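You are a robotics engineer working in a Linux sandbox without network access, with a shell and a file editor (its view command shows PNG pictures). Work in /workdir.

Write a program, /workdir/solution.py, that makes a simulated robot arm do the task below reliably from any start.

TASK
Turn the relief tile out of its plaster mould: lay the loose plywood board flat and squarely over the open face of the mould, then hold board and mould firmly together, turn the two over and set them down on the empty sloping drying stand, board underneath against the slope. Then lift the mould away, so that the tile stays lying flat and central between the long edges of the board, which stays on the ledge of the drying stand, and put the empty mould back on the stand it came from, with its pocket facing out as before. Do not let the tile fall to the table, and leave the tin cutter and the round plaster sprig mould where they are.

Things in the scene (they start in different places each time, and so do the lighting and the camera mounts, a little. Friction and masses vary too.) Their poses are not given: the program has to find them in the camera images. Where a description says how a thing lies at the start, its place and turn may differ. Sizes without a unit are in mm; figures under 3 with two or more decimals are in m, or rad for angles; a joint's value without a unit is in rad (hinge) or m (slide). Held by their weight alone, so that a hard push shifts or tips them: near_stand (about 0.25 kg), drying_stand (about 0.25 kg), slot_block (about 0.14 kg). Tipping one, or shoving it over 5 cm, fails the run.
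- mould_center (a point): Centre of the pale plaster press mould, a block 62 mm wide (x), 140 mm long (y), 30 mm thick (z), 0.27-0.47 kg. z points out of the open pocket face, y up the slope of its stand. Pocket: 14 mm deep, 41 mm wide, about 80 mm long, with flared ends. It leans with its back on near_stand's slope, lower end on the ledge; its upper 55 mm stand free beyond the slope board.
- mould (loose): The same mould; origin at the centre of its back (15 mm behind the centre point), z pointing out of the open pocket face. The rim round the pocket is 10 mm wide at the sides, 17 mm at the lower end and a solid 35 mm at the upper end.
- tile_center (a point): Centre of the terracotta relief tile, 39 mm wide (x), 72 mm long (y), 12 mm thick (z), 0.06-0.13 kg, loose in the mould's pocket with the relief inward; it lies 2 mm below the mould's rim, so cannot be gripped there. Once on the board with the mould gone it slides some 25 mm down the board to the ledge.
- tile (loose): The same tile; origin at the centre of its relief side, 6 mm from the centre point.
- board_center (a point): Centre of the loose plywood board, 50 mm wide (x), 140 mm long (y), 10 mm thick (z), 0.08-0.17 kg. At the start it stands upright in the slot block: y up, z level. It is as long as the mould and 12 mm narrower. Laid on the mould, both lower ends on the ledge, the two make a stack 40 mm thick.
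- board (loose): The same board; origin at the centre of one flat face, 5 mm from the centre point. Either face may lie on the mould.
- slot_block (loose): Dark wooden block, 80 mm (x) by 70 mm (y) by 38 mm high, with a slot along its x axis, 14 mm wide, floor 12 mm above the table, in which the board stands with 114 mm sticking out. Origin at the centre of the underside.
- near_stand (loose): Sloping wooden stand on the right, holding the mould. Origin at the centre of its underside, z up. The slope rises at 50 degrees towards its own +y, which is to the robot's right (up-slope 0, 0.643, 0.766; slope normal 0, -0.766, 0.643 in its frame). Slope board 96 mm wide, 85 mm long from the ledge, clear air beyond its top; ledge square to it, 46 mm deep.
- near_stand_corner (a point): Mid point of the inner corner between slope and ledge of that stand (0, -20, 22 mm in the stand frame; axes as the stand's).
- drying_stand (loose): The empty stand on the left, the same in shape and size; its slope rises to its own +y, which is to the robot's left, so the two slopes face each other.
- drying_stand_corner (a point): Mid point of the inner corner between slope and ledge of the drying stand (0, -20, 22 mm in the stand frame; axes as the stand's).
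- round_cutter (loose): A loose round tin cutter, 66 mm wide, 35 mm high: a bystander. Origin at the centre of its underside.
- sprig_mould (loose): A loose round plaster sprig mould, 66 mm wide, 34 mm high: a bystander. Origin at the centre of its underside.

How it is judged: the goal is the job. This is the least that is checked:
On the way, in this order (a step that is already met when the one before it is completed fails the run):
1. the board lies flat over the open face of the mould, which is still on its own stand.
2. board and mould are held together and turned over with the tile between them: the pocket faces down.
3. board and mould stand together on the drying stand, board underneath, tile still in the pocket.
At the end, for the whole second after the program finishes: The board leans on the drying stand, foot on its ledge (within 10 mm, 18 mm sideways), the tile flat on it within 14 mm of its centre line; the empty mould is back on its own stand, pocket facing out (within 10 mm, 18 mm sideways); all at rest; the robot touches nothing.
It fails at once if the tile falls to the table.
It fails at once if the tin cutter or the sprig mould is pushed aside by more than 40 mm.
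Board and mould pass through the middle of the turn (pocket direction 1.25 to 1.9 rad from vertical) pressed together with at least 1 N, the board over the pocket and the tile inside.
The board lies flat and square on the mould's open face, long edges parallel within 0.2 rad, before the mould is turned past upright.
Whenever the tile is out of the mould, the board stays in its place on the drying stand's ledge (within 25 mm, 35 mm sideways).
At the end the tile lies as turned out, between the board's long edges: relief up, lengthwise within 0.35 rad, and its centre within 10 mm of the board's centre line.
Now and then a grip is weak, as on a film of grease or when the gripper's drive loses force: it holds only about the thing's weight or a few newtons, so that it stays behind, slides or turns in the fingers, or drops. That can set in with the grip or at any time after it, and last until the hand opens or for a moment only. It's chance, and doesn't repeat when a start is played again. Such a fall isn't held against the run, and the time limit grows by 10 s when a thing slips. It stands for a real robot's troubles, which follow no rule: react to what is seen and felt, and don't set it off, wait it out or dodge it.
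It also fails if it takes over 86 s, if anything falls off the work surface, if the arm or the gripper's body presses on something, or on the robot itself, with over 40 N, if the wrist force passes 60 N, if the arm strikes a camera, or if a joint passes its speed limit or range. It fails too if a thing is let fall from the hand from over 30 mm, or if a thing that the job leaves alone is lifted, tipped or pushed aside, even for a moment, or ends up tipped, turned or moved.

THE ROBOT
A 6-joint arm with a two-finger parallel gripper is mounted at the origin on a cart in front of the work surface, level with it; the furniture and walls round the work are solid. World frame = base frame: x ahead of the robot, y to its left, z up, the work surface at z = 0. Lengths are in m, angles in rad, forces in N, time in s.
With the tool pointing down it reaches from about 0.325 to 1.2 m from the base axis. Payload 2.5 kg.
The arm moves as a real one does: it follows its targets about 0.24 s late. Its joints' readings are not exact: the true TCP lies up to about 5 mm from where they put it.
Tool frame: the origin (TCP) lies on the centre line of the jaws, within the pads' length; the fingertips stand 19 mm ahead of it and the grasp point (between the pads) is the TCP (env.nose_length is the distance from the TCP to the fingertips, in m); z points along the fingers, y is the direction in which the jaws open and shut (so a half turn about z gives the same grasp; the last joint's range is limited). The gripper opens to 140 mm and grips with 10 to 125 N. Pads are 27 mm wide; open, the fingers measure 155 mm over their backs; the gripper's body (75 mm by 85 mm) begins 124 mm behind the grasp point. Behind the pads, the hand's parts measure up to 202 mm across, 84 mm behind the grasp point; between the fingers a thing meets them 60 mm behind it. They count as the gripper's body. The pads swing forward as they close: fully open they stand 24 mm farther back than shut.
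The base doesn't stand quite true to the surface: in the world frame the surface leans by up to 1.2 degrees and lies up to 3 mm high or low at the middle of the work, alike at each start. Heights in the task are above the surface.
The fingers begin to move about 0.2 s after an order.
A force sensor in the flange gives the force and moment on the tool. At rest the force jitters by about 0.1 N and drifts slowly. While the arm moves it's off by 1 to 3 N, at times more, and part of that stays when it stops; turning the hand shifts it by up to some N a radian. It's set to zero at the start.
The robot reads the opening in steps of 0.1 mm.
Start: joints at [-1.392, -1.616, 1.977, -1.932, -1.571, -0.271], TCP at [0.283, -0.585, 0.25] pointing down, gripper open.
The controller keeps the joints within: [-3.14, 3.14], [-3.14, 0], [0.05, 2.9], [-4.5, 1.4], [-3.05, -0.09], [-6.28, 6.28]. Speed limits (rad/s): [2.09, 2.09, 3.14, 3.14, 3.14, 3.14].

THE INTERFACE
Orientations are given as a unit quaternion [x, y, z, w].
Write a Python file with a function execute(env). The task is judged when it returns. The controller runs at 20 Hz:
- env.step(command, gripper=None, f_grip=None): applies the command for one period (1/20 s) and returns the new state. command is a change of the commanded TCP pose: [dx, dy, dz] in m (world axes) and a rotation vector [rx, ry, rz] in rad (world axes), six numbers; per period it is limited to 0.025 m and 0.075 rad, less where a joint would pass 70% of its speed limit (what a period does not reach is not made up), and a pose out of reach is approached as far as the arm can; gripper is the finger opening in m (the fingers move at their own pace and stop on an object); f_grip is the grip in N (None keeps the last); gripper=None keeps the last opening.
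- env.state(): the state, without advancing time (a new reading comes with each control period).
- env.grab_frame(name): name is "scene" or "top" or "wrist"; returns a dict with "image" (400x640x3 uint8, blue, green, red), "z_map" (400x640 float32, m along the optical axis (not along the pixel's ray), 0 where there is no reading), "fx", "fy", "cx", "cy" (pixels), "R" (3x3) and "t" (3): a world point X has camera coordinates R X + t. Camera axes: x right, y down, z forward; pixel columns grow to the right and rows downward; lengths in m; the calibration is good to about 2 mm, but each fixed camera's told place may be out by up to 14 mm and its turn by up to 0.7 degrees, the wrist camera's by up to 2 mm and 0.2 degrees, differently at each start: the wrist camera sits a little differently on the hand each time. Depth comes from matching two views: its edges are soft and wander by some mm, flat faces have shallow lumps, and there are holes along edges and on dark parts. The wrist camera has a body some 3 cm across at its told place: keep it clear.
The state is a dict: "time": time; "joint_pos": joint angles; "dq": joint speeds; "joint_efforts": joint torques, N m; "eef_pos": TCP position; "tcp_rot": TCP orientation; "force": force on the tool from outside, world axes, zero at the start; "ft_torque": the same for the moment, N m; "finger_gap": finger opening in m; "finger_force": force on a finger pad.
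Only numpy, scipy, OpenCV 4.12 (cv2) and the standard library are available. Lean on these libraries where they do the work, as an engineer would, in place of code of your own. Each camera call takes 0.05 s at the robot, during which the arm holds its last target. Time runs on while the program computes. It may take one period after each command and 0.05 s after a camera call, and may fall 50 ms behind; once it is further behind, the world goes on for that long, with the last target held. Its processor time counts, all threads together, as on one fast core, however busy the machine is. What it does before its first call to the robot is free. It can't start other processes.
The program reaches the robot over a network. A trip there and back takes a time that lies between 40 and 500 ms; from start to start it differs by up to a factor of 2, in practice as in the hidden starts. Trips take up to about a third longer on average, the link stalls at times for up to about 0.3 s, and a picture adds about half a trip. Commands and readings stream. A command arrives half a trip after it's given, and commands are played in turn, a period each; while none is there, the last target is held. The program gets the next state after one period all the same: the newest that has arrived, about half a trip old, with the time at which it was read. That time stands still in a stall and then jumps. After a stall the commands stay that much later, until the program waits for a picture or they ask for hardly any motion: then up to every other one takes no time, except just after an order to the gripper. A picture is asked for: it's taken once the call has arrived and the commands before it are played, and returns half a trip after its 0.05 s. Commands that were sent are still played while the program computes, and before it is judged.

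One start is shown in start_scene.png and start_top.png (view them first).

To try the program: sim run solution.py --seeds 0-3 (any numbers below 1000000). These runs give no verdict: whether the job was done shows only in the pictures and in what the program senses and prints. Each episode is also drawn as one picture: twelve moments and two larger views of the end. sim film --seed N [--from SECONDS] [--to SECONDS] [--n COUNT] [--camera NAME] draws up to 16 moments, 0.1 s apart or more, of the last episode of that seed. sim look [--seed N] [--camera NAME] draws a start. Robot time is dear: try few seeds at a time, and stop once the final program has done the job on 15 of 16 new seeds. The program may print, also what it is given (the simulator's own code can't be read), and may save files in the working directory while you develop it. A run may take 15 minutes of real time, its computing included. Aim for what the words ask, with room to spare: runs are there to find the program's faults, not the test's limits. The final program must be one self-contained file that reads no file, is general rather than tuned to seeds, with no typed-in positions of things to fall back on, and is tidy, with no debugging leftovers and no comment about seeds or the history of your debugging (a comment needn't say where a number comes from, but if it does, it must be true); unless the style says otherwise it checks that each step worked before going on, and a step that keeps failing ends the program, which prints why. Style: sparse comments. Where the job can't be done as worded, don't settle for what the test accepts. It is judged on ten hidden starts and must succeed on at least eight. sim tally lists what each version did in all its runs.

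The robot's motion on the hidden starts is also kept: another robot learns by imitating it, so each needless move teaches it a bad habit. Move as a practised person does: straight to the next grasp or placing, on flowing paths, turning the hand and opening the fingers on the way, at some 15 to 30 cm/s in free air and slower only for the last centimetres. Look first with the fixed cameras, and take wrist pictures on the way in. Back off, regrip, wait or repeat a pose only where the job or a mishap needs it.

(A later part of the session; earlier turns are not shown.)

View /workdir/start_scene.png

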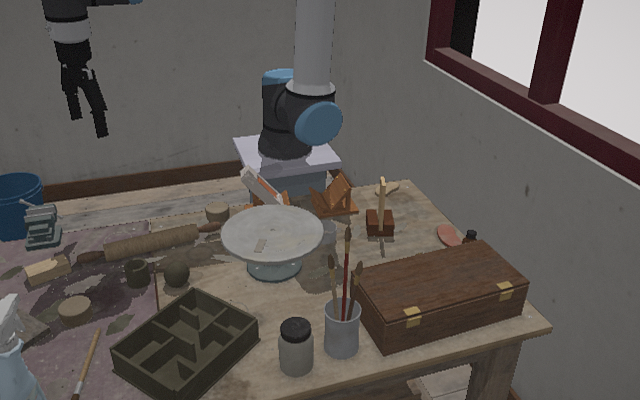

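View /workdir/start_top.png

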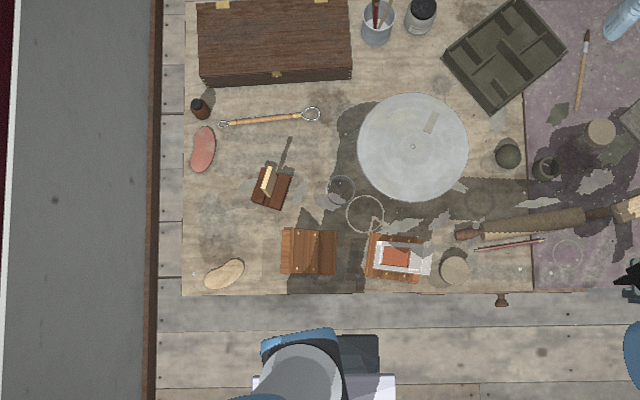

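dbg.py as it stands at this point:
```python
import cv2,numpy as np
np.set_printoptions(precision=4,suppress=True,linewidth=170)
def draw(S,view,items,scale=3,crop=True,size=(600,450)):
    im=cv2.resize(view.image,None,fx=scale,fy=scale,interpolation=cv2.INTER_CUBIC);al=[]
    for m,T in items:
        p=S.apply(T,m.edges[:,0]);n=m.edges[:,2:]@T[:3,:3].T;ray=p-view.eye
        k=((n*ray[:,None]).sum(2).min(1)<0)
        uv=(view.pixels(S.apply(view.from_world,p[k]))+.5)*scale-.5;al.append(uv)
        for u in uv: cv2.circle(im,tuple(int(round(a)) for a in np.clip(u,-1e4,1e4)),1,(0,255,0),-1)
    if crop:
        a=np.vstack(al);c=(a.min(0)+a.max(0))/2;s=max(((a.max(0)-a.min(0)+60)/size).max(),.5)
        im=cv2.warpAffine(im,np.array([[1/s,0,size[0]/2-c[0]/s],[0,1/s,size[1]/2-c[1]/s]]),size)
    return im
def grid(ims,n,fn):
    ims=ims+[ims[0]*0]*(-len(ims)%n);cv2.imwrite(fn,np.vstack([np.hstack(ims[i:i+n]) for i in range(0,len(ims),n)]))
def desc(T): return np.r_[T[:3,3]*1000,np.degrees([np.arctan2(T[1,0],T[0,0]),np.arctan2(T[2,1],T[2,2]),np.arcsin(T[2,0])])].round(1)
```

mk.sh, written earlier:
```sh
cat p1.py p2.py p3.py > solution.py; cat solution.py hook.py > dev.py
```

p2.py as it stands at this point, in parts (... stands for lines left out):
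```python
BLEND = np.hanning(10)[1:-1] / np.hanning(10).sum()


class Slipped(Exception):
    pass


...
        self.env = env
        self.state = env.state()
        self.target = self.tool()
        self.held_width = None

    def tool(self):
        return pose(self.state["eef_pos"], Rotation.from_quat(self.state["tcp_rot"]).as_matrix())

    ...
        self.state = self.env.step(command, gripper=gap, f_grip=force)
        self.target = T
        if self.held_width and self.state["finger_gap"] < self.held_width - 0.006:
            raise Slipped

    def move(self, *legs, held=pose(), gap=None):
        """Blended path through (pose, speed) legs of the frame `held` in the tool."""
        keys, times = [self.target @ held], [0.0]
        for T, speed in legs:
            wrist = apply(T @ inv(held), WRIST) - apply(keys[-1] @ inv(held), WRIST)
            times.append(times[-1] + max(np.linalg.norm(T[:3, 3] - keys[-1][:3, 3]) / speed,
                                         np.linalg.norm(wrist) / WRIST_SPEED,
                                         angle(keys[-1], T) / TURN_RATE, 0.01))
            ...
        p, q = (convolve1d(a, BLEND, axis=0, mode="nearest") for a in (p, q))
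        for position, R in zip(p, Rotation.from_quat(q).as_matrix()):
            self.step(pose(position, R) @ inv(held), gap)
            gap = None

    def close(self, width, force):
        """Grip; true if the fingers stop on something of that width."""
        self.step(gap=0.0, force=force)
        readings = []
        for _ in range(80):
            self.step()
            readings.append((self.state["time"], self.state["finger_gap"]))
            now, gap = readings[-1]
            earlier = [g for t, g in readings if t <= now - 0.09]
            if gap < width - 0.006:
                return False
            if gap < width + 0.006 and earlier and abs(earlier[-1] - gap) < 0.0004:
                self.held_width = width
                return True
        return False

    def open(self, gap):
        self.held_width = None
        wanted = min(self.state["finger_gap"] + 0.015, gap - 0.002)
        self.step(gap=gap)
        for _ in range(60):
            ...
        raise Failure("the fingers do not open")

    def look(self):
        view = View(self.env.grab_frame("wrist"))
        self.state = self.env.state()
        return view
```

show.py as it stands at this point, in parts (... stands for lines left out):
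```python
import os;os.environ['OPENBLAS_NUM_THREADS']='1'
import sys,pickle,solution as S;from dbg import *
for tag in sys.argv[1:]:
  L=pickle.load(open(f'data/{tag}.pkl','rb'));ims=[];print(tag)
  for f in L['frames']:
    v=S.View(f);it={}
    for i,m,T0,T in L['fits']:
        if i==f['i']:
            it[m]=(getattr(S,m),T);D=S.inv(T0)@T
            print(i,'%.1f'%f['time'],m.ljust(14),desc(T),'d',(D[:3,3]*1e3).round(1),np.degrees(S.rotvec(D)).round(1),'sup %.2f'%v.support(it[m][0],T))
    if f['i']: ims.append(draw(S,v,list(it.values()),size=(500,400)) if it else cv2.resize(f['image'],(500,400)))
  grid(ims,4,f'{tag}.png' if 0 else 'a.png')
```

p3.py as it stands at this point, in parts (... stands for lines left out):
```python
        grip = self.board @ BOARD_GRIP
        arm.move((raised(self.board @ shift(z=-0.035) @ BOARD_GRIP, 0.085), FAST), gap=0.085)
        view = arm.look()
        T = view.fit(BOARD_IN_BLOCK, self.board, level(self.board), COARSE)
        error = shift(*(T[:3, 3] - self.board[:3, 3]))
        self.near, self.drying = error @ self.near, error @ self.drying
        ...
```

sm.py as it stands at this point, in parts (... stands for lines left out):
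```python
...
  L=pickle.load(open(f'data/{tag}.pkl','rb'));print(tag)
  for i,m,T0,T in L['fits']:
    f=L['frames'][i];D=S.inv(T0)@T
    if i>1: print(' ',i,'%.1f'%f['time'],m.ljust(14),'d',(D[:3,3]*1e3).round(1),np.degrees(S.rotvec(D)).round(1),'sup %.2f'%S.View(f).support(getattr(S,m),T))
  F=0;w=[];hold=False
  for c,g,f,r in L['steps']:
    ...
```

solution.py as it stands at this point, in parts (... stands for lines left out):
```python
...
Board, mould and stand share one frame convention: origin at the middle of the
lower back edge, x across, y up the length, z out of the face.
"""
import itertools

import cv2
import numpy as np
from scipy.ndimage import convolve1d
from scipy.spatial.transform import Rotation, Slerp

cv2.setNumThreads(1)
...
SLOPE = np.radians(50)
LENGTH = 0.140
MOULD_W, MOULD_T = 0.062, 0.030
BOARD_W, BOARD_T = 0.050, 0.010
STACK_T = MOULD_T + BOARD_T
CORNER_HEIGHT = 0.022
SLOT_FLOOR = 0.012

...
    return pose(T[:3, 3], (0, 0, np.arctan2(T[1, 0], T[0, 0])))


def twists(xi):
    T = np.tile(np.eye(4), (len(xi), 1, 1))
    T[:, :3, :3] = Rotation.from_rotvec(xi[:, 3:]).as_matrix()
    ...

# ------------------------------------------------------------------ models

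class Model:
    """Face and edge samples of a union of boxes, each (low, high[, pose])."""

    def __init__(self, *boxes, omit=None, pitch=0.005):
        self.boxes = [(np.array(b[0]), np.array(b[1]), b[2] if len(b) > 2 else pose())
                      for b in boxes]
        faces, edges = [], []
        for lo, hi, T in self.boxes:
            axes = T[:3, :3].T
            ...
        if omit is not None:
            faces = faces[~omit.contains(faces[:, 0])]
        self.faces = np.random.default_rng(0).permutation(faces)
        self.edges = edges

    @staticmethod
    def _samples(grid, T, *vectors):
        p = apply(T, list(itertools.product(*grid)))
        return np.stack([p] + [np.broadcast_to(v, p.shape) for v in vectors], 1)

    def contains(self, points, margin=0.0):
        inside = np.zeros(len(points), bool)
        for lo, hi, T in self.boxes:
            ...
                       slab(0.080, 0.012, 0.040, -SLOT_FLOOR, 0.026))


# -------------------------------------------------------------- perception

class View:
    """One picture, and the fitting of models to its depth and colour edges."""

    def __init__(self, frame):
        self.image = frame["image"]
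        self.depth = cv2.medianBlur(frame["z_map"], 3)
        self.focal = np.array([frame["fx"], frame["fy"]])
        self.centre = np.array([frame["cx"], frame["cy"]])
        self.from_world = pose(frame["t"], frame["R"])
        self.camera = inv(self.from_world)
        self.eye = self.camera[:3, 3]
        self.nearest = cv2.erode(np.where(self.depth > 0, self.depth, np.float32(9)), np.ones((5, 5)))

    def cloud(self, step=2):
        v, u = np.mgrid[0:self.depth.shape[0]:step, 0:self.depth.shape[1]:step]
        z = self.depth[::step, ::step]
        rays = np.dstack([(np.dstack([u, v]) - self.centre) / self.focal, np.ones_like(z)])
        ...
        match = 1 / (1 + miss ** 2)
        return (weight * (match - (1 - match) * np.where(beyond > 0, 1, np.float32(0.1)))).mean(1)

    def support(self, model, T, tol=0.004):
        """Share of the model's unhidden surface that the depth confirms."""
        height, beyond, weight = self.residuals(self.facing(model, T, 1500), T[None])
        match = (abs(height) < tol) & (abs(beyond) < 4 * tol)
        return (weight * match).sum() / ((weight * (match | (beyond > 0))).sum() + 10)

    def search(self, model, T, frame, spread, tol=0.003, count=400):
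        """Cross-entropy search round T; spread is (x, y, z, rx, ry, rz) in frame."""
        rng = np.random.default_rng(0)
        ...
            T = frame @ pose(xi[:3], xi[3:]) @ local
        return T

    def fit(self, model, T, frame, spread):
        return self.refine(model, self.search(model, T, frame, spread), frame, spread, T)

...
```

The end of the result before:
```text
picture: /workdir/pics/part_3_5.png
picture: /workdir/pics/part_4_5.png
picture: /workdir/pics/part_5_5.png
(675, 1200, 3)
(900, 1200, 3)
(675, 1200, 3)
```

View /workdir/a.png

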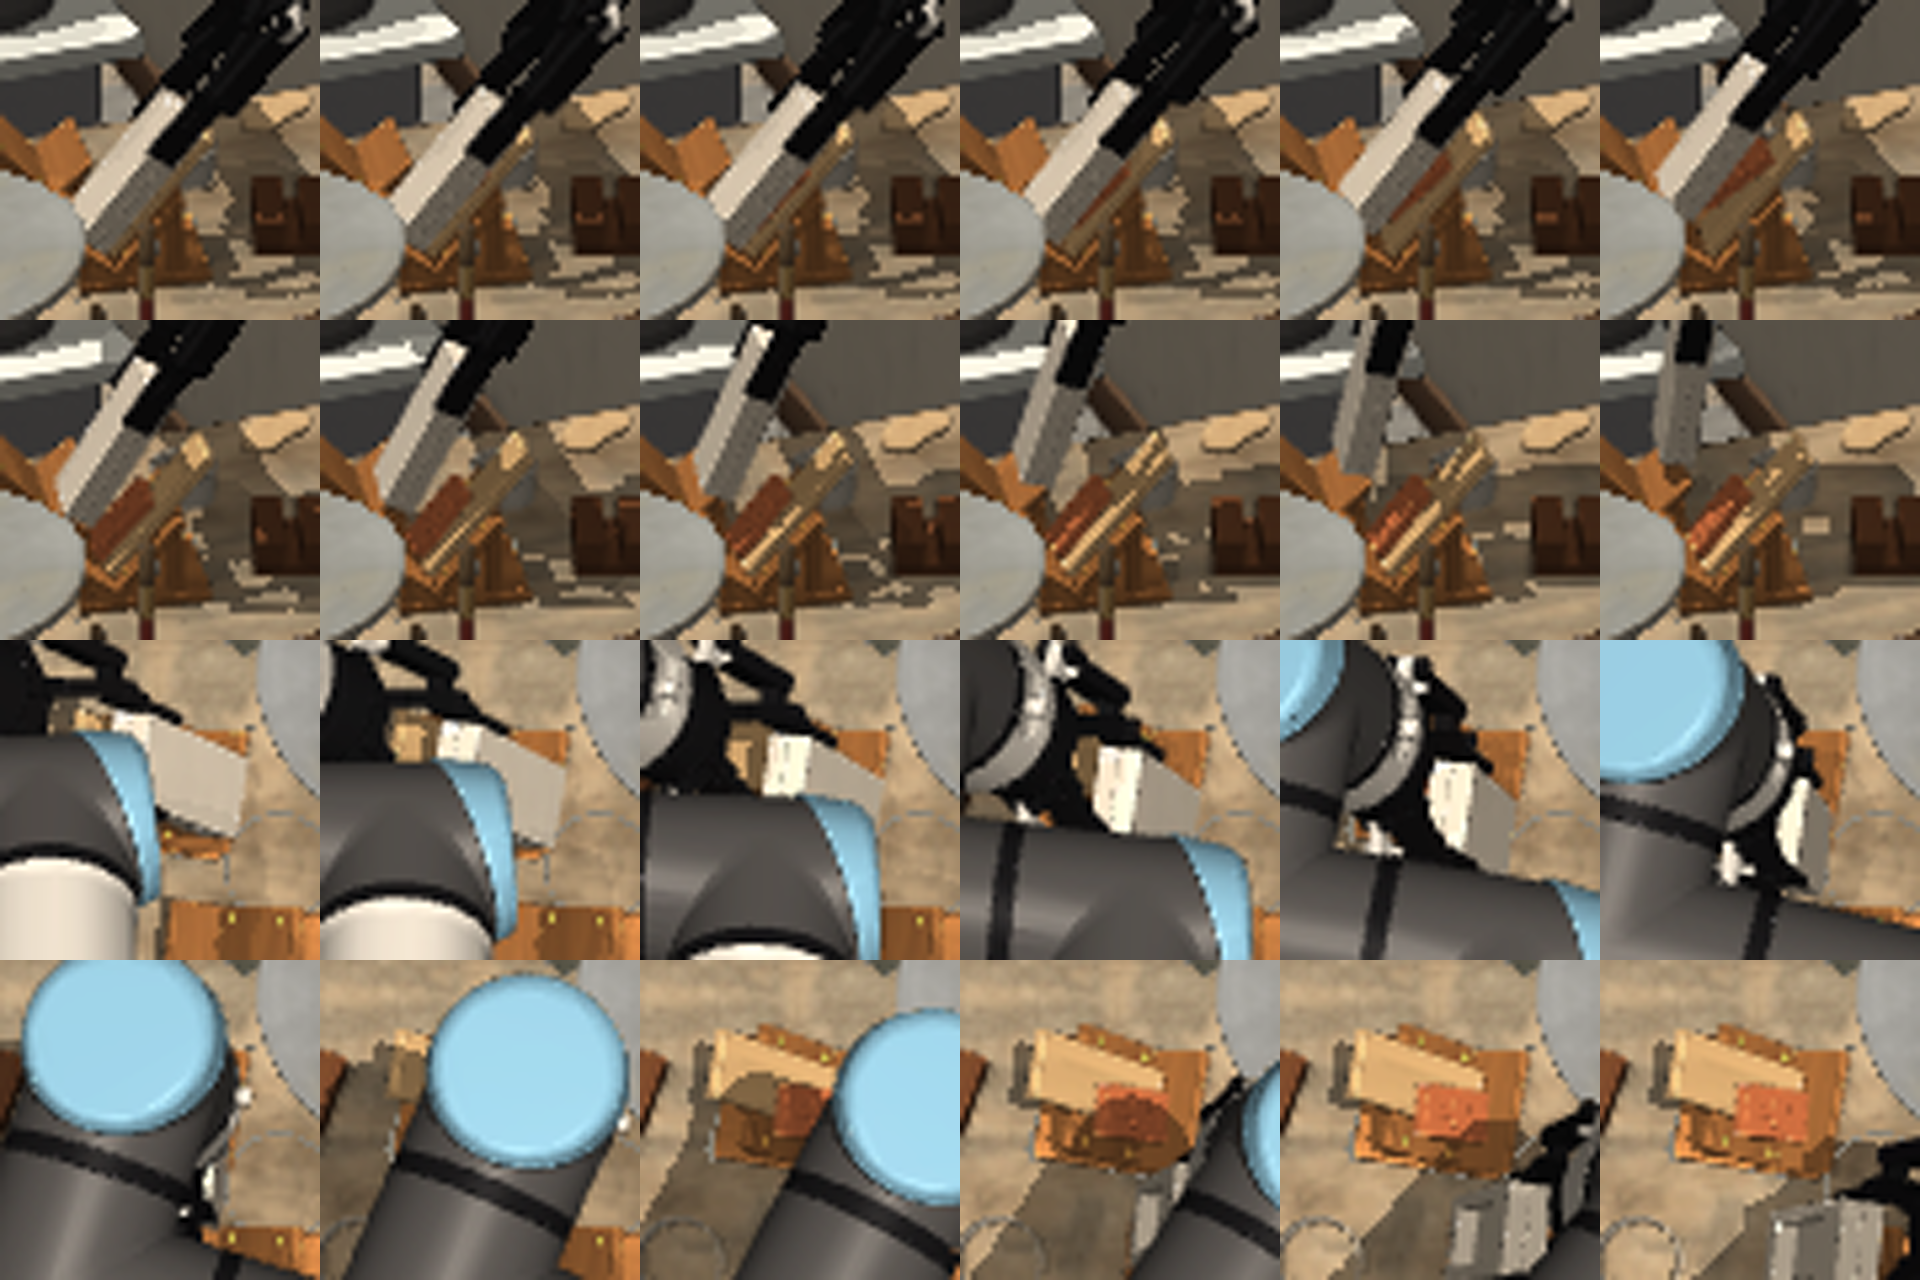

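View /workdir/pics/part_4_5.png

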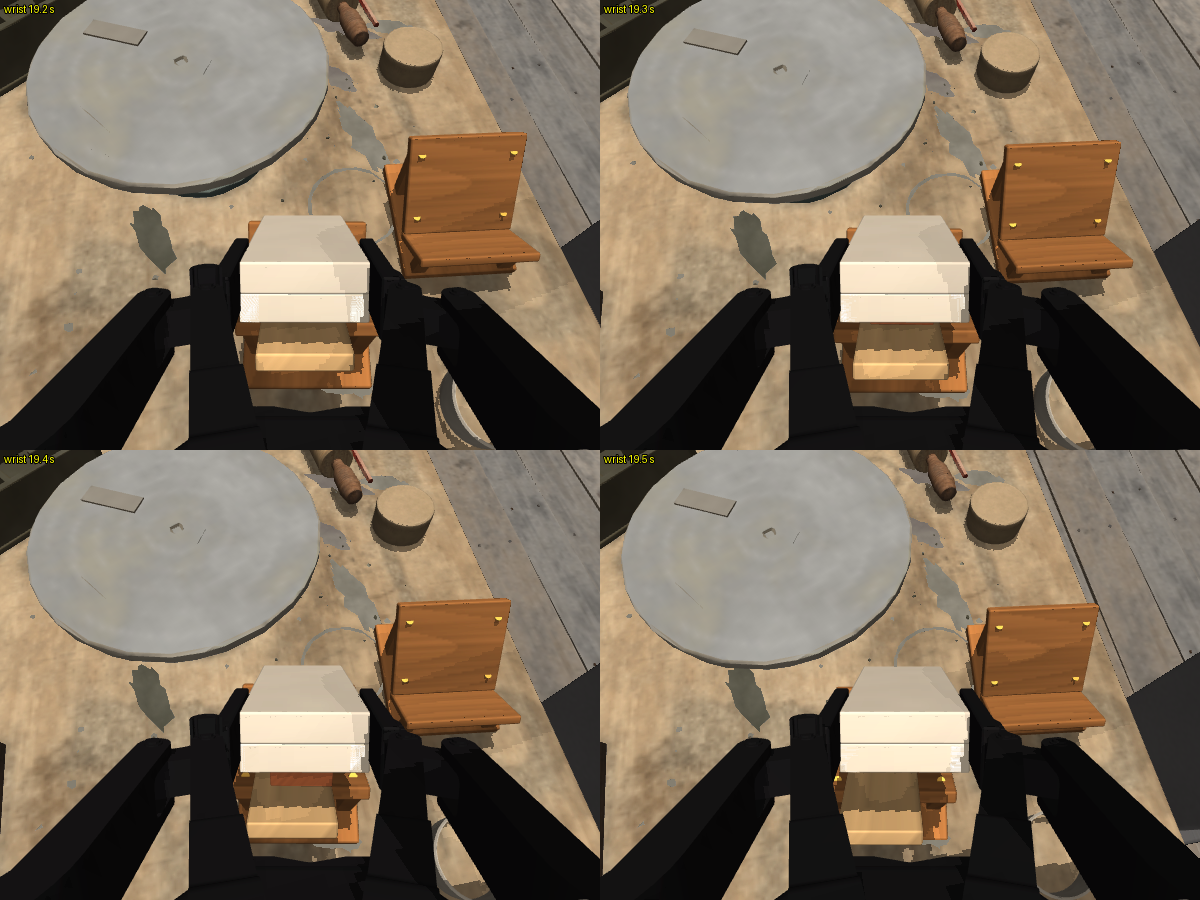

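```bash
cd /workdir; python3 - <<'E'
s=open('p1.py').read()
s=s.replace("import itertools\n","import itertools\nfrom typing import NamedTuple\n")
s=s.replace("from scipy.spatial.transform","from scipy.spatial import cKDTree\nfrom scipy.spatial.transform")
s=s.replace("BOARD_W, BOARD_T = 0.050, 0.010\n","BOARD_W, BOARD_T = 0.050, 0.010\nTILE_W, TILE_L, TILE_T = 0.039, 0.072, 0.012\n")
s=s.replace('''def twists(xi):''','''def distance(A, B):
    return np.linalg.norm(A[:3, 3] - B[:3, 3])


def raised(T, dz):
    return shift(z=dz) @ T


def at_least(T, z):
    return raised(T, max(0.0, z - T[2, 3]))


def between(A, B, f):
    R = Rotation.from_rotvec(f * rotvec(B @ inv(A))).as_matrix()
    return pose(A[:3, 3] + f * (B[:3, 3] - A[:3, 3]), R @ A[:3, :3])


def about(point, motion):
    return shift(*point) @ motion @ inv(shift(*point))


def within(T, goal, limits, max_angle):
    return (abs((inv(goal) @ T)[:3, 3]) < limits).all() and angle(T, goal) < max_angle


def twists(xi):''')
a=s.index("class Model:");b=s.index("        faces, edges = [], []")
s=s[:a]+'''class Solid:
    """A union of boxes, each (low, high) or (low, high, pose)."""

    def __init__(self, *boxes):
        self.boxes = [(np.array(b[0]), np.array(b[1]), b[2] if len(b) > 2 else pose())
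                      for b in boxes]
        self.corners = np.vstack([apply(T, list(itertools.product(*zip(lo, hi))))
                                  for lo, hi, T in self.boxes])

    def contains(self, points, margin=0.0):
        inside = np.zeros(len(points), bool)
        for lo, hi, T in self.boxes:
            q = apply(inv(T), points)
            inside |= ((q > lo - margin) & (q < hi + margin)).all(1)
        return inside

    def hits(self, T, points, margin=0.0):
        return np.count_nonzero(self.contains(apply(inv(T), points), margin))


class Model(Solid):
    """A solid with samples of its faces (point, normal) and of its edges
    (point, direction, two normals)."""

    def __init__(self, *boxes, omit=None, pitch=0.005):
        super().__init__(*boxes)
'''+s[b:]
s=s.replace("        self.edges = edges\n","        self.edges = edges\n        self.points = np.vstack([faces[:, 0], edges[:, 0]])\n        self.middle = (self.corners.min(0) + self.corners.max(0)) / 2\n")
a=s.index("    def contains(self, points, margin=0.0):",s.index("def _samples"));b=s.index("def slab")
s=s[:a].rstrip()+"\n\n\n"+s[b:]
a=s.index("def slab");b=s.index("# -------------------------------------------------------------- perception")
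s=s[:a]+'''def slab(width, z0, z1, y0=0.0, y1=LENGTH, x=0.0):
    return (x - width / 2, y0, z0), (x + width / 2, y1, z1)


def pads(gap):
    return Solid(*(((-0.0135, y, -0.050), (0.0135, y + 0.008, 0.017))
                   for y in (gap / 2, -gap / 2 - 0.008)))


def hand_body(gap):
    """Knuckles, gripper body, camera and wrist."""
    return Solid(((-0.019, -gap / 2 - 0.032, -0.125), (0.019, gap / 2 + 0.032, -0.055)),
                 ((-0.038, -0.043, -0.240), (0.038, 0.043, -0.124)),
                 ((0.038, -0.020, -0.225), (0.090, 0.020, -0.185)),
                 ((-0.065, -0.065, -0.410), (0.065, 0.065, -0.240)))


STAND_BOXES = (slab(0.096, -0.008, 0, -0.008, 0.085), slab(0.096, 0, 0.046, -0.008, 0),
               (*slab(0.096, -CORNER_HEIGHT, -0.012, -0.034, 0.083), turn(x=-SLOPE)))
BLOCK_BOXES = (slab(0.080, -0.030, -0.002, -SLOT_FLOOR, 0.026),
               slab(0.080, 0.012, 0.040, -SLOT_FLOOR, 0.026))
STAND = Model(*STAND_BOXES)
BLOCK = Model(*BLOCK_BOXES)
BOARD = Model(slab(BOARD_W, 0, BOARD_T), pitch=0.003)
TILE = Model(slab(TILE_W, 0, TILE_T, 0, TILE_L), pitch=0.003)
MOULD = Model(slab(MOULD_W, 0, MOULD_T), pitch=0.004,
              omit=Solid(slab(0.047, 0.016, 0.031, 0.014, 0.108)))
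EMPTY_MOULD = Model(slab(MOULD_W, 0, 0.016),
                    slab(0.042, 0.016, MOULD_T, 0, 0.019), slab(0.042, 0.016, MOULD_T, 0.103),
                    slab(0.010, 0.016, MOULD_T, x=-0.026), slab(0.010, 0.016, MOULD_T, x=0.026),
                    pitch=0.004)
STACK = Solid(slab(MOULD_W, 0, STACK_T))
LOADED_STAND = Model(*STAND_BOXES, slab(MOULD_W, 0, MOULD_T))
LOADED_BLOCK = Model(*BLOCK_BOXES, slab(BOARD_W, 0, BOARD_T))


'''+s[b:]
s=s.replace('''    def cloud(self, step=2):
''','''    def cloud(self, step=2, without=(), beyond=0.0):
        """World points, leaving out what lies in line with the (solid, pose) pairs."""
        keep = (self.depth > beyond).astype(np.uint8)
        for solid, T in without:
            uv = self.pixels(apply(self.from_world @ T, solid.corners))
            hull = cv2.convexHull(np.rint(uv).astype(np.int32))
            cv2.fillConvexPoly(keep, hull, 0)
            cv2.polylines(keep, [hull], True, 0, 8)
''').replace("[z > 0])","[keep[::step, ::step] > 0])")
a=s.index("    def support(self");b=s.index("    def search(")
s=s[:a]+'''    def quality(self, model, T, tol=0.003):
        """0 to 1: how well depth and colour edges confirm the model's unhidden part."""
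        height, beyond, weight = self.residuals(self.facing(model, T, 1500), T[None])
        match = (abs(height) < tol) & (abs(beyond) < 4 * tol)
        surface = (weight * match).sum() / ((weight * (match | (beyond > 0))).sum() + 5)
        p, _, offset, weight = self.edge_offsets(model, T, 3)
        pixel = np.linalg.norm(p - self.eye, axis=1) / self.focal[0]
        return surface * ((abs(offset) < 1.7 * pixel) & (weight > 0.1)).sum() / (len(p) + 5)

'''+s[b:]
a=s.index("    def fit(self");
s=s[:a]+'''    def fit(self, model, T, frame, spread, count=400, noise=0.001):
        start = self.search(model, T, frame, spread, 3 * noise, count)
        return self.refine(model, start, frame, spread, T, noise)

    def identify(self, model, guesses, enough=SURE):
        """Best confirmed fit from (pose, frame, spread) guesses, or None."""
        best, bar = None, PLAUSIBLE
        for T, frame, spread in guesses:
            T = self.fit(model, T, frame, spread, 1200 if max(spread) > 0.04 else 400)
            quality = self.quality(model, T)
            if quality > bar:
                best, bar = T, quality
            if bar > enough:
                break
        return best

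    def proposals(self, model, points):
        """Likeliest poses of a slab with a broad face centred on one of the points."""
        _, first = np.unique(np.rint(points / 0.012), axis=0, return_index=True)
        patches = points[cKDTree(points).query(points[first], 16)[1]]
        patches = patches - patches.mean(1, keepdims=True)
        extent, axes = np.linalg.eigh(patches.transpose(0, 2, 1) @ patches / 16)
        flat = (extent[:, 0] < 0.001 ** 2) & (extent[:, 2] < 0.007 ** 2) & (abs(axes[:, 2, 0]) > 0.3)
        normals = axes[flat, :, 0] * np.sign(axes[flat, 2:, 0])
        across = unit(np.cross((0, 1, 0), normals))
        spots = [pose(p, np.column_stack([x, np.cross(n, x), n]))
                 for p, x, n in zip(points[first][flat], across, normals)]
        spots = np.array(spots[::1 + len(spots) // 300]).reshape(-1, 1, 4, 4)
        spins = np.array([turn(z=a) for a in np.arange(24) * np.pi / 12])
        found = []
        for flip in (turn(), turn(y=np.pi)):
            poses = (spots @ spins).reshape(-1, 4, 4) @ shift(z=-model.middle[2]) @ flip \\
                @ shift(*-model.middle)
            upper = model.faces[model.faces[:, 1, 2] * flip[2, 2] > 0.5][:80]
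            around = model.faces[model.faces[:, 1, 2] == 0][:40].copy()
            around[:, 0] += 0.008 * around[:, 1]
            score = self.scores(upper, poses, 0.003) \\
                + (self.residuals(around, poses)[1] > 0).mean(1)
            found += list(poses[np.argsort(-score)[:4]])
        return found


class Survey:
    """The top camera's picture, with heights taken over the work surface."""

    def __init__(self, frame):
        self.view = View(frame)
        points = self.view.cloud()
        reach = np.hypot(points[:, 0], points[:, 1])
        points = points[(reach > 0.3) & (reach < 0.85) & (abs(points[:, 2] - 0.1) < 0.16)]
        A = np.c_[points[:, :2], np.ones(len(points))]
        self.plane = np.array([0, 0, np.percentile(points[:, 2], 35)])
        for tol in (0.02, 0.012, 0.008, 0.005):
            flat = abs(points[:, 2] - A @ self.plane) < tol
            self.plane = np.linalg.lstsq(A[flat][::5], points[flat, 2][::5], rcond=None)[0]
        table = np.zeros((100, 100), np.float32)
        table[self.cells(points[flat])] = 1
        self.table = cv2.blur(table, (13, 13)) > 0.25
        self.points = self.standing(points)

    @staticmethod
    def cells(points):
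        return tuple(np.clip((points[:, :2] + 1) / 0.02, 0, 99).astype(int).T)

    def ground(self, points):
        return points[..., :2] @ self.plane[:2] + self.plane[2]

    def standing(self, points):
        height = points[:, 2] - self.ground(points)
        return points[self.table[self.cells(points)] & (height > 0.010) & (height < 0.25)]

    def find(self, name, model, rest, anchor, band, headings):
        """Best pose of a model that stands as `rest` on the table, trying its
        point `anchor` at every spot whose height lies in `band`."""
        height = self.points[:, 2] - self.ground(self.points)
        spots = self.points[(height > band[0]) & (height < band[1]), :2]
        spots = np.unique(np.rint(spots / 0.008), axis=0) * 0.008
        if not len(spots):
            raise Failure(f"the top camera does not see the {name}")
        rest = shift(*-apply(rest, anchor)[:2]) @ rest
        upward = model.faces[model.faces[:, 1] @ rest[2, :3] > -0.1]
        poses = twists(np.array([[*s, z, 0, 0, h] for s, z in zip(spots, self.ground(spots))
                                 for h in headings])) @ rest
        poses = poses[np.argsort(-self.view.scores(upward[:70], poses, 0.008))[:200]]
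        T = poses[np.argmax(self.view.scores(upward[:600], poses, 0.005))]
        return self.view.fit(model, T, level(T), (0.004, 0.004, 0.002, 0.004, 0.004, 0.08), 200, 0.002)

    def layout(self):
        """Poses of the near stand, the drying stand, the board and its block."""
        seat, turns = shift(z=CORNER_HEIGHT) @ turn(x=SLOPE), np.linspace(-0.5, 0.5, 7)
        near = self.find("mould", LOADED_STAND, seat, (0, LENGTH, MOULD_T), (0.132, 0.165),
                         np.pi + turns)
        drying = self.find("drying stand", STAND, seat, (0, 0.080, 0), (0.072, 0.092), turns)
        board = self.find("board", LOADED_BLOCK, shift(z=SLOT_FLOOR) @ turn(x=np.pi / 2),
                          (0, LENGTH, BOARD_T / 2), (0.120, 0.170),
                          np.pi + np.linspace(-1.5, 1.5, 16))
        return near, drying, board, self.view.fit(BLOCK, board, board, ALONG_SLOT, 200, 0.002)
'''
s=s.replace('''perception

class View''','''perception

PLAUSIBLE, SURE = 0.40, 0.65

# How far a pose may be out: standard deviations in x, y, z and about x, y, z.
COARSE = (0.015, 0.015, 0.006, 0.008, 0.008, 0.06)
MEDIUM = (0.006, 0.006, 0.004, 0.008, 0.008, 0.025)
FINE = (0.003, 0.003, 0.002, 0.006, 0.006, 0.01)
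ANYHOW = (0.010, 0.010, 0.008, 0.12, 0.12, 0.12)
ALONG_SLOT = (0.008, 0.001, 0.002, 0.01, 0.02, 0.005)
ON_FACE = (0.005, 0.010, 0.001, 0.005, 0.005, 0.035)
IN_HAND = (0.004, 0.0015, 0.004, 0.005, 0.03, 0.005)
SLID_IN_HAND = (0.010, 0.0015, 0.018, 0.01, 0.30, 0.01)


class View''')
open('p1.py','w').write(s)

s=open('p2.py').read()
s=s.replace('''class Slipped(Exception):
    pass''','''class Lost(Exception):
    """The fingers have shut on nothing."""''').replace("raise Slipped","raise Lost")
s=s.replace('''        self.held_width = None

    def tool''','''        self.camera = inv(self.target) @ View(env.grab_frame("wrist")).camera
        self.held_width = None
        self.grip_force = 0.0

    def tool''')
s=s.replace('''held=pose(), gap=None):
        """Blended path through (pose, speed) legs of the frame `held` in the tool."""''','''held=pose(), gap=None, stop=lambda: False):
        """Blended path through (pose, speed) legs of the frame `held` in the tool.
        False if it was cut short by `stop`."""''')
s=s.replace("np.linalg.norm(T[:3, 3] - keys[-1][:3, 3]) / speed","distance(T, keys[-1]) / speed")
s=s.replace('''            gap = None

''','''            gap = None
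            if stop():
                return False
        return True

    def weak(self):
        return self.state["finger_force"] < 0.6 * self.grip_force

''')
s=s.replace('''true if the fingers stop on something of that width."""
''','''true if the fingers press firmly on something of that width."""
        self.grip_force = force
''')
s=s.replace('''                self.held_width = width
                return True''','''                self.held_width = width
                return not self.weak()''').replace("range(80)","range(40)")
s=s.replace('''        view = View(self.env.grab_frame("wrist"))
''','''        view = View(self.env.grab_frame("wrist"))
        view.tool = view.camera @ inv(self.camera)
''')
open('p2.py','w').write(s)
E
cat > p3.py <<'E'


# -------------------------------------------------------------------- task

TRIES = 4
OPEN = 0.100
TOUCH = 10.0
MAX_TILT = 1.38
EDGEWISE = pose(r=np.array([[0, 1, 0], [0, 0, -1], [-1, 0, 0]]))
FACEWISE = pose(r=np.array([[-1, 0, 0], [0, 0, -1], [0, -1, 0]]))
ON_MOULD = shift(z=MOULD_T)
FLIPPED = shift(z=STACK_T) @ turn(y=np.pi)


class Load(NamedTuple):
    name: str
    solid: Solid
    model: Model
    width: float
    force: float
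    grip: np.ndarray
    put_back: float  # lifted less than this, it goes back for a new grip when the grip weakens


# The pads stop short of the board's lower face, so that they clear the mould's rim.
BOARD_LOAD = Load("board", BOARD, BOARD, BOARD_W, 40, shift(0, 0.108, 0.016) @ EDGEWISE, 0.018)
STACK_LOAD = Load("stack", STACK, MOULD, STACK_T, 80, shift(0, 0.114, 0.021) @ FACEWISE, 0.060)
MOULD_LOAD = Load("mould", MOULD, MOULD, MOULD_W, 60, shift(0, 0.114, 0.014) @ EDGEWISE, 0.007)


def tilt(tool):
    return np.arccos(np.clip(-tool[2, 2], -1, 1))


def centred(model, T):
    return T @ shift(*model.middle)


def nudged(T, seat, y, z, lean=0.0):
    """T moved up the slope of a seat, out from it, and leant away from it."""
    return seat @ shift(0, y, z) @ turn(x=lean) @ inv(seat) @ T


def draw_out(T, length):
    """Lifting legs: lengthwise for a thing that stands or leans, otherwise upwards."""
    way = unit(T[:3, 1] + 0.35 * UP) if T[2, 1] > 0.6 else UP
    return [(shift(*(length * way)) @ T, NEAR)]


def edge_grips(load):
    """Grips across the width, with the hand swung ever further from the usual one."""
    yield load.grip, 0.0
    margin = 0.0025 if load is BOARD_LOAD else 0.008
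    swings = [(90, 0.070), (90, 0.100), (90, 0.045), (65, 0.085), (65, 0.115), (40, 0.090),
              (40, 0.120), (20, 0.115), (115, 0.070)]
    if load is MOULD_LOAD:
        swings += [(-25, 0.120), (-38, 0.120)]
    for (degrees, y), side in itertools.product(swings, (0, np.pi)):
        G = shift(y=y) @ turn(x=np.radians(degrees)) @ EDGEWISE @ turn(z=side)
        z = apply(G, pads(load.width).corners)[:, 2]
        dz = margin - z.min() if degrees > 0 else MOULD_T - margin - z.max()
        yield shift(z=dz) @ G, 1.0 + 8 * abs(y - LENGTH / 2) + 0.3 * abs(degrees - 90) / 25


class Job:
    def __init__(self, env):
        self.env = env
        self.arm = Arm(env)
        self.survey = survey = Survey(env.grab_frame("top"))
        self.near, self.drying, self.board, self.block = survey.layout()
        self.drying_from_top = self.drying
        self.clutter = survey.standing(survey.view.cloud(without=[
            (MOULD, self.near), (STAND, self.near), (STAND, self.drying), (BOARD, self.board)]))
        self.correct(shift(z=-survey.ground(self.board[:3, 3])))

    def correct(self, error):
        self.near, self.drying, self.board, self.block = (
            error @ T for T in (self.near, self.drying, self.board, self.block))
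        self.mould = self.near
        self.clutter = apply(error, self.clutter)

    def obstacles(self, load):
        points = [self.clutter, apply(self.near, STAND.points), apply(self.drying, STAND.points)]
        if load is BOARD_LOAD:
            points.append(apply(self.mould, MOULD.points))
        if load is MOULD_LOAD:
            points += [apply(self.drying, BOARD.points),
                       apply(self.drying @ shift(z=BOARD_T), TILE.points)]
        return np.vstack(points)

    # Seeing

    def see_goal(self, view, load):
        """Update the place where the load goes; returns its seat and its pose there."""
        if load is STACK_LOAD:
            self.drying = self.see_stand(view, STAND, self.drying)
        elif load is MOULD_LOAD:
            self.near = self.see_stand(view, STAND, self.near)
        else:
            self.near = self.see_stand(view, LOADED_STAND, self.near)
            self.mould = view.refine(MOULD, self.near, self.near, FINE)
        return self.goal(load)

    def goal(self, load):
        if load is STACK_LOAD:
            return self.drying, self.drying @ FLIPPED
        if load is MOULD_LOAD:
            return self.near, self.near
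        return self.mould, self.mould @ ON_MOULD

    @staticmethod
    def see_stand(view, model, T):
        seen = view.identify(model, [(T, level(T), spread) for spread in (MEDIUM, COARSE)])
        return T if seen is None else seen

    @staticmethod
    def see_held(view, load, held):
        """The load's pose in the tool frame."""
        T = view.identify(load.model, [(view.tool @ held, view.tool, spread)
                                       for spread in (IN_HAND, SLID_IN_HAND)], enough=1)
        if T is None:
            return held
        if load is STACK_LOAD:
            board = view.fit(BOARD, T @ ON_MOULD, centred(BOARD, T @ ON_MOULD), ON_FACE)
            T = T @ shift(y=min(0.0, (inv(T) @ board)[1, 3]))
        return inv(view.tool) @ T

    @staticmethod
    def see_near(view, model, *places):
        return view.identify(model, [(T, centred(model, T), spread)
                                     for spread in (FINE, ANYHOW) for T in places])

    def locate(self, view, load, *places):
        """Find the load at one of the places, or else wherever it has fallen."""
        model = EMPTY_MOULD if load is MOULD_LOAD else load.model
        T = self.see_near(view, model, *places)
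        spots = [self.arm.target[:3, 3], *(place[:3, 3] for place in places)]
        for spot in spots:
            if T is not None:
                return T
            self.travel(pose((*spot[:2] - (0.04, 0), 0.26), (np.pi, 0, 0)), gap=0.140)
            view = self.arm.look()
            T = self.see_near(view, model, *places)
            if T is None and load is not STACK_LOAD:
                T = self.see_fallen(view, load, model)
        if T is None:
            raise Failure(f"the {load.name} has fallen where it cannot be made out")
        return T

    def see_fallen(self, view, load, model):
        points = view.cloud(3, beyond=0.24)
        points = points[points[:, 2] > self.near[2, 3] - CORNER_HEIGHT + 0.004]
        known = cKDTree(self.obstacles(load)).query(points, distance_upper_bound=0.007)[0] < 1
        points = points[~known]
        if len(points) < 50:
            return None
        return view.identify(model, [(T, centred(model, T), ANYHOW)
                                     for T in view.proposals(model, points)], enough=1)

    # Moving

    def travel(self, tool, gap):
        """Take the empty hand clear of whatever it is round, and over to a pose."""
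        start, legs = self.arm.target, []
        if distance(start, tool) > 0.05 or angle(start, tool) > 0.6:
            if start[2, 3] < 0.17:
                start = start @ shift(z=-0.05)
                legs.append((start, FAST))
            legs += [(at_least(between(start, tool, f), 0.19), FAST) for f in (0.2, 0.8)]
        self.arm.move(*legs, (tool, FAST), gap=gap)

    def arc(self, load, start, end):
        """Legs of the lowest arc that carries the load clear of everything."""
        points = self.obstacles(load)
        reach = distance(start, end) / 2 + 0.17
        points = points[np.linalg.norm(points - between(start, end, 0.5)[:3, 3], axis=1) < reach]
        points = points[::1 + len(points) // 5000]
        points = points[~load.solid.contains(apply(inv(start), points), 0.012)]
        best = None
        for height in (start[2, 3] + end[2, 3]) / 2 + np.arange(0.015, 0.13, 0.015):
            keys = [start, *(at_least(between(start, end, f), height - sag)
                             for f, sag in ((0.12, 0.012), (0.5, 0), (0.88, 0.012))), end]
            hits = sum(load.solid.hits(between(A, B, f), points, 0.012)
                       for A, B in zip(keys, keys[1:]) for f in (0.0, 0.33, 0.67))
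            if best is None or hits < best[0]:
                best = hits, keys[1:]
            if not hits:
                break
        return [(T, FAST) for T in best[1]]

    def transfer(self, load, source, grip, lift):
        """Grip the load, carry it over and set it down. After a mishap it ends
        early; either way the hand is then open."""
        arm, held = self.arm, inv(grip)
        gripped_at = arm.target

        def weak_at_start():
            return arm.weak() and distance(arm.tool(), gripped_at) < load.put_back

        try:
            seat, goal = self.goal(load)
            hover = nudged(goal, seat, 0.030, 0.042, lean=0.2)
            arc = self.arc(load, lift[-1][0], hover)
            if not arm.close(load.width, load.force):
                print(f"No firm grip on the {load.name}.")
            elif arm.move(*lift, *arc, held=held, stop=weak_at_start):
                self.set_down(load, held)
            else:
                print(f"The grip on the {load.name} has weakened.")
                held = self.see_held(arm.look(), load, held)
                if distance(arm.target @ held, source) < load.put_back + 0.006:
                    self.lower(held, (raised(source, 0.002), 2 * SLOW))
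                else:
                    arm.move(*(lift[-1:] if load is MOULD_LOAD else []), *arc, held=held)
                    self.set_down(load, held)
        except Lost:
            print(f"The {load.name} has slipped out of the fingers.")
        arm.open(OPEN)

    def lower(self, held, *legs):
        """Move the load until it arrives (true) or meets something early (false)."""
        arm, before = self.arm, self.arm.state["force"]
        if arm.move(*legs, held=held, stop=lambda: arm.state["force"][2] - before[2] > TOUCH):
            arm.step()
            return True
        arm.move((raised(arm.tool(), 0.003), FAST))
        return False

    def set_down(self, load, held):
        arm = self.arm
        for _ in range(TRIES):
            view = arm.look()
            held = self.see_held(view, load, held)
            seat, goal = self.see_goal(view, load)
            # After a slip the hand may be in the way; the load then lands foot first.
            under = apply(seat, (MOULD if load is BOARD_LOAD else STAND).points)
            for lean in np.arange(0, 0.5, 0.02):
                end = nudged(goal @ about((0, 0, 0), pose()), seat, 0.0015, 0.001)
                end = end @ turn(x=lean * np.sign(goal[:3, 0] @ seat[:3, 0]))
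                tool = end @ inv(held)
                if not pads(load.width).hits(tool, under) and tilt(tool) < MAX_TILT:
                    break
            legs = [(nudged(end, seat, 0.008, 0.008), NEAR), (end, SLOW)]
            if self.lower(held, *legs[distance(arm.target @ held, end) < 0.012:]):
                return
            print(f"The {load.name} touched early.")
        raise Failure(f"the {load.name} keeps meeting something on the way down")

    def choose_grip(self, load, T):
        """A free grip on the load as it lies now that also suits its goal."""
        if load is STACK_LOAD:
            return T, load.grip
        view = self.arm.look()
        others = self.obstacles(load)
        seen = np.vstack([others, view.cloud(3, [(load.solid, T)], beyond=0.24)])
        seen = seen[np.linalg.norm(seen - T[:3, 3], axis=1) < 0.5]
        floor = self.near[2, 3] - CORNER_HEIGHT
        flips = [turn(), turn(z=np.pi)]
        if load is BOARD_LOAD:
            flips += [turn(x=np.pi), turn(y=np.pi)]
        options = []
        for (grip, cost), flip in itertools.product(edge_grips(load), flips):
            lying = T @ about(load.model.middle, flip)
            pick, place = lying @ grip, self.goal(load)[1] @ grip
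            cost += 0.2 * (angle(self.arm.target, pick) + angle(pick, place)) + tilt(pick)
            if load is MOULD_LOAD and flip is not flips[0] and T[2, 2] > -0.9:
                cost += 5
            if tilt(pick) < 1.0 and tilt(place) < MAX_TILT and \
                    min(np.hypot(*apply(P, WRIST)[:2]) for P in (pick, place)) > 0.36:
                options.append((cost, lying, grip))
        fingers, body = pads(load.width + 0.020), hand_body(load.width + 0.020)
        for _, lying, grip in sorted(options, key=lambda option: option[0]):
            pick, place = lying @ grip, self.goal(load)[1] @ grip
            if all(fingers.hits(P, points, -0.0005) + body.hits(P, points, 0.006) < 4
                   and apply(P, body.corners)[:, 2].min() > floor + 0.008
                   for P, points in ((pick, seen), (pick @ shift(z=-0.035), seen), (place, others))):
                return lying, grip
        raise Failure(f"the {load.name} lies where the hand cannot take it")

    def approach(self, load, T):
        """Bring the hand round a load that has to be taken again; returns pose and grip."""
        arm = self.arm
        if within(arm.target, T @ load.grip, (0.02, 0.012, 0.04), 0.3):
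            arm.move((T @ load.grip, NEAR))
            return T, load.grip
        T, grip = self.choose_grip(load, T)
        self.travel(T @ grip @ shift(z=-0.07), gap=load.width + 0.020)
        seen = self.see_near(arm.look(), load.model, T)
        T = T if seen is None else seen
        arm.move((T @ grip @ shift(z=-0.045), NEAR), (T @ grip @ shift(z=-0.012), NEAR),
                 (T @ grip, 2 * SLOW))
        return T, grip

    # The steps

    def reach_board(self):
        arm, grip = self.arm, BOARD_LOAD.grip
        arm.move((raised(self.board @ shift(z=-0.035) @ grip, 0.095), FAST), gap=0.085)
        for _ in range(2):
            view = arm.look()
            T = view.fit(LOADED_BLOCK, self.board, level(self.board), COARSE, 1000)
            block, board = (view.identify(model, [(T, T, ALONG_SLOT), (T, level(T), COARSE)])
                            for model in (BLOCK, BOARD))
            if board is not None:
                break
        else:
            raise Failure("the wrist camera does not see the board in its slot")
        seen, told = (board, self.board) if block is None else (block, self.block)
        self.correct(shift(*(seen - told)[:3, 3]))
        self.board = board
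        arm.move((raised(board @ grip, 0.055), FAST), (raised(board @ grip, 0.025), FAST),
                 (board @ grip, NEAR))

    def covered(self):
        return within(self.board, self.mould @ ON_MOULD, (0.005, 0.008, 0.004), 0.06)

    def lay_board(self, grip):
        for _ in range(TRIES):
            self.transfer(BOARD_LOAD, self.board, grip, draw_out(self.board, 0.050))
            view = self.arm.look()
            mould = self.see_near(view, MOULD, self.mould)
            self.mould = self.mould if mould is None else mould
            self.board = self.locate(view, BOARD_LOAD, self.mould @ ON_MOULD, self.board)
            if self.covered():
                return grip
            self.board, grip = self.approach(BOARD_LOAD, self.board)
        raise Failure("the board will not lie squarely on the mould")

    def turn_over(self):
        for _ in range(TRIES):
            self.transfer(STACK_LOAD, self.mould, STACK_LOAD.grip, draw_out(self.mould, 0.040))
            view = self.arm.look()
            self.mould = self.locate(view, STACK_LOAD, self.drying @ FLIPPED, self.mould)
            board = self.see_near(view, BOARD, self.mould @ ON_MOULD)
            self.board = self.mould @ ON_MOULD if board is None else board
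            if not within(self.board, self.mould @ ON_MOULD, (0.015, 0.020, 0.008), 0.2):
                raise Failure("board and mould have come apart")
            if within(self.mould, self.drying @ FLIPPED, (0.012, 0.006, 0.005), 0.1):
                return
            self.mould, _ = self.approach(STACK_LOAD, self.mould)
        raise Failure("the stack will not stand on the drying stand")

    def unmould(self):
        """Legs that centre the mould on the board and lift it squarely off. Any
        drift up the slope would carry the tile along on the pocket's end wall."""
        start = self.mould @ shift(x=np.clip((inv(self.mould) @ self.board)[0, 3], -0.012, 0.012))
        return [(start @ shift(0, 0.004, -0.002), SLOW), (start @ shift(0, 0.002, -0.026), SLOW),
                (start @ shift(0, 0.002, -0.048), 2 * SLOW)]

    def return_mould(self):
        grip = MOULD_LOAD.grip
        for _ in range(TRIES):
            on_board = within(self.mould, self.drying @ FLIPPED, (0.02, 0.02, 0.02), 0.3)
            lift = self.unmould() if on_board else draw_out(self.mould, 0.040)
            self.transfer(MOULD_LOAD, self.mould, grip, lift)
            self.mould = self.locate(self.arm.look(), MOULD_LOAD, self.near, self.mould)
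            if within(self.mould, self.near, (0.010, 0.005, 0.005), 0.1):
                return
            self.mould, grip = self.approach(MOULD_LOAD, self.mould)
        raise Failure("the mould will not go back on its stand")

    def check_tile(self):
        view = View(self.env.grab_frame("top"))
        seat = self.drying_from_top
        seat = view.fit(STAND, seat, level(seat), FINE, noise=0.002)
        board = view.fit(BOARD, seat, seat, (0.006, 0.003, 0.001, 0.005, 0.005, 0.03), noise=0.002)
        T = board @ shift(z=BOARD_T)
        tile = view.fit(TILE, T, T, (0.008, 0.005, 0.001, 0.005, 0.005, 0.08), noise=0.002)
        colour = view.read(view.image[..., 2].astype(float) / (view.image[..., 1] + 1.0),
                           *apply(view.from_world @ tile, TILE.faces[:, 0]).T)
        print(np.median(colour), view.quality(TILE, tile, 0.006), (inv(seat) @ board)[:3, 3].round(4), (inv(T) @ tile)[:3, 3].round(4), angle(tile,T))
        if not within(board, seat, (0.018, 0.010, 0.010), 0.2):
            raise Failure("the board has left its place on the drying stand")
        if not within(tile, T, (0.010, 0.030, 0.006), 0.3):
            raise Failure("the tile does not lie centrally on the board")

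    def run(self):
        arm = self.arm
        self.reach_board()
        if self.lay_board(BOARD_LOAD.grip) is BOARD_LOAD.grip:
            # The open fingers twist round the stack's free end without backing off.
            arm.move((self.mould @ STACK_LOAD.grip, NEAR))
        else:
            self.mould, _ = self.approach(STACK_LOAD, self.mould)
        self.turn_over()
        arm.move((self.mould @ MOULD_LOAD.grip, NEAR))
        self.return_mould()
        back = arm.target @ shift(z=-0.055)
        arm.move((back, FAST), (raised(back, 0.025), FAST))
        self.check_tile()


def execute(env):
    try:
        Job(env).run()
        print("Done: the tile lies on the board and the mould is back on its stand.")
    except Failure as reason:
        print(f"Stopped: {reason}.")
E
sed -i 's/nudged(goal @ about((0, 0, 0), pose()), seat/nudged(goal, seat/' p3.py
sed -i "s/'sup %.2f'%v.support(/'q %.2f'%v.quality(/" show.py; sed -i "s/'sup %.2f'%S.View(f).support(/'q %.2f'%S.View(f).quality(/" sm.py
sh mk.sh; cat > t2.py <<'E'
import os;os.environ['OPENBLAS_NUM_THREADS']='1'
import pickle,solution as S;from dbg import *
for tag in 'bb1e 9a81 863c 289e 8f3f ce04 3b03 56ef 9bcd'.split():
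  L=pickle.load(open(f'data/{tag}.pkl','rb'));o=[]
  for i,m,T0,T in L['fits']:
    if i<2 or m=='BOARD_IN_BLOCK':continue
    v=S.View(L['frames'][i])
    for mm,TT in ([(m,T)] if m!='STACK' else [('MOULD',T),('BOARD',T@S.ON_MOULD)])+([('EMPTY_MOULD',T)] if i==8 else []): o.append('%d%s %.2f'%(i,mm[:2],v.quality(getattr(S,mm),TT)))
  print(*o,sep='|')
  T=[T for i,m,_,T in L['fits'] if i==6][0];print('   wrist',S.apply(T@S.MOULD_LOAD.grip,S.WRIST))
E
python3 t2.py
```

```text
2BO 0.93|3BO 0.91|3LO 0.92|3MO 0.94|4MO 0.86|4BO 0.75|5MO 0.91|5BO 0.84|5ST 0.49|6MO 0.90|6BO 0.86|7MO 0.93|7ST 0.67|8MO 0.89|8EM 0.89
   wrist [0.4934 0.4721 0.3872]
2BO 0.94|3BO 0.91|3LO 0.83|3MO 0.94|4MO 0.87|4BO 0.79|5MO 0.90|5BO 0.82|5ST 0.54|6MO 0.87|6BO 0.82|7MO 0.93|7ST 0.75|8MO 0.89|8EM 0.88
   wrist [0.4452 0.3151 0.3852]
2BO 0.91|3BO 0.94|3LO 0.83|3MO 0.84|4MO 0.82|4BO 0.73|5MO 0.81|5BO 0.86|5ST 0.66|6MO 0.89|6BO 0.85|7MO 0.89|7ST 0.82|8MO 0.90|8EM 0.89
   wrist [0.5635 0.4054 0.3863]
2BO 0.93|3BO 0.93|3LO 0.78|3MO 0.92|4MO 0.85|4BO 0.73|5MO 0.88|5BO 0.86|5ST 0.50|6MO 0.92|6BO 0.87|7MO 0.92|7ST 0.75|8MO 0.91|8EM 0.90
   wrist [0.536  0.421  0.3867]
2BO 0.84|3BO 0.95|3LO 0.91|3MO 0.94|4MO 0.89|4BO 0.75|5MO 0.90|5BO 0.84|5ST 0.71|6MO 0.87|6BO 0.83|7MO 0.92|7ST 0.85|8MO 0.88|8EM 0.87
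   wrist [0.4848 0.321  0.3845]
2BO 0.87|3BO 0.91|3LO 0.87|3MO 0.94|4MO 0.84|4BO 0.73|5MO 0.84|5BO 0.62|5ST 0.73|6MO 0.83|6BO 0.79|7MO 0.86|7ST 0.85|8MO 0.72|8EM 0.71
   wrist [0.6214 0.2314 0.3902]
2BO 0.91|3BO 0.94|3LO 0.90|3MO 0.93|4MO 0.88|4BO 0.73|5MO 0.84|5BO 0.81|5ST 0.85|6MO 0.82|6BO 0.79|7MO 0.93|7ST 0.88|8MO 0.89|8EM 0.88
   wrist [0.5545 0.4229 0.3884]
2BO 0.92|3BO 0.93|3LO 0.81|3MO 0.93|4MO 0.88|4BO 0.73|5MO 0.84|5BO 0.86|5ST 0.60|6MO 0.76|6BO 0.84|7MO 0.92|7ST 0.76|8MO 0.85|8EM 0.85
   wrist [0.4545 0.4486 0.3857]
2BO 0.89|3BO 0.93|3LO 0.86|3MO 0.93|4MO 0.86|4BO 0.73|5MO 0.89|5BO 0.86|5ST 0.70|6MO 0.77|6BO 0.87|7MO 0.90|7ST 0.82|8MO 0.85|8EM 0.85
   wrist [0.6292 0.2798 0.3889]
```

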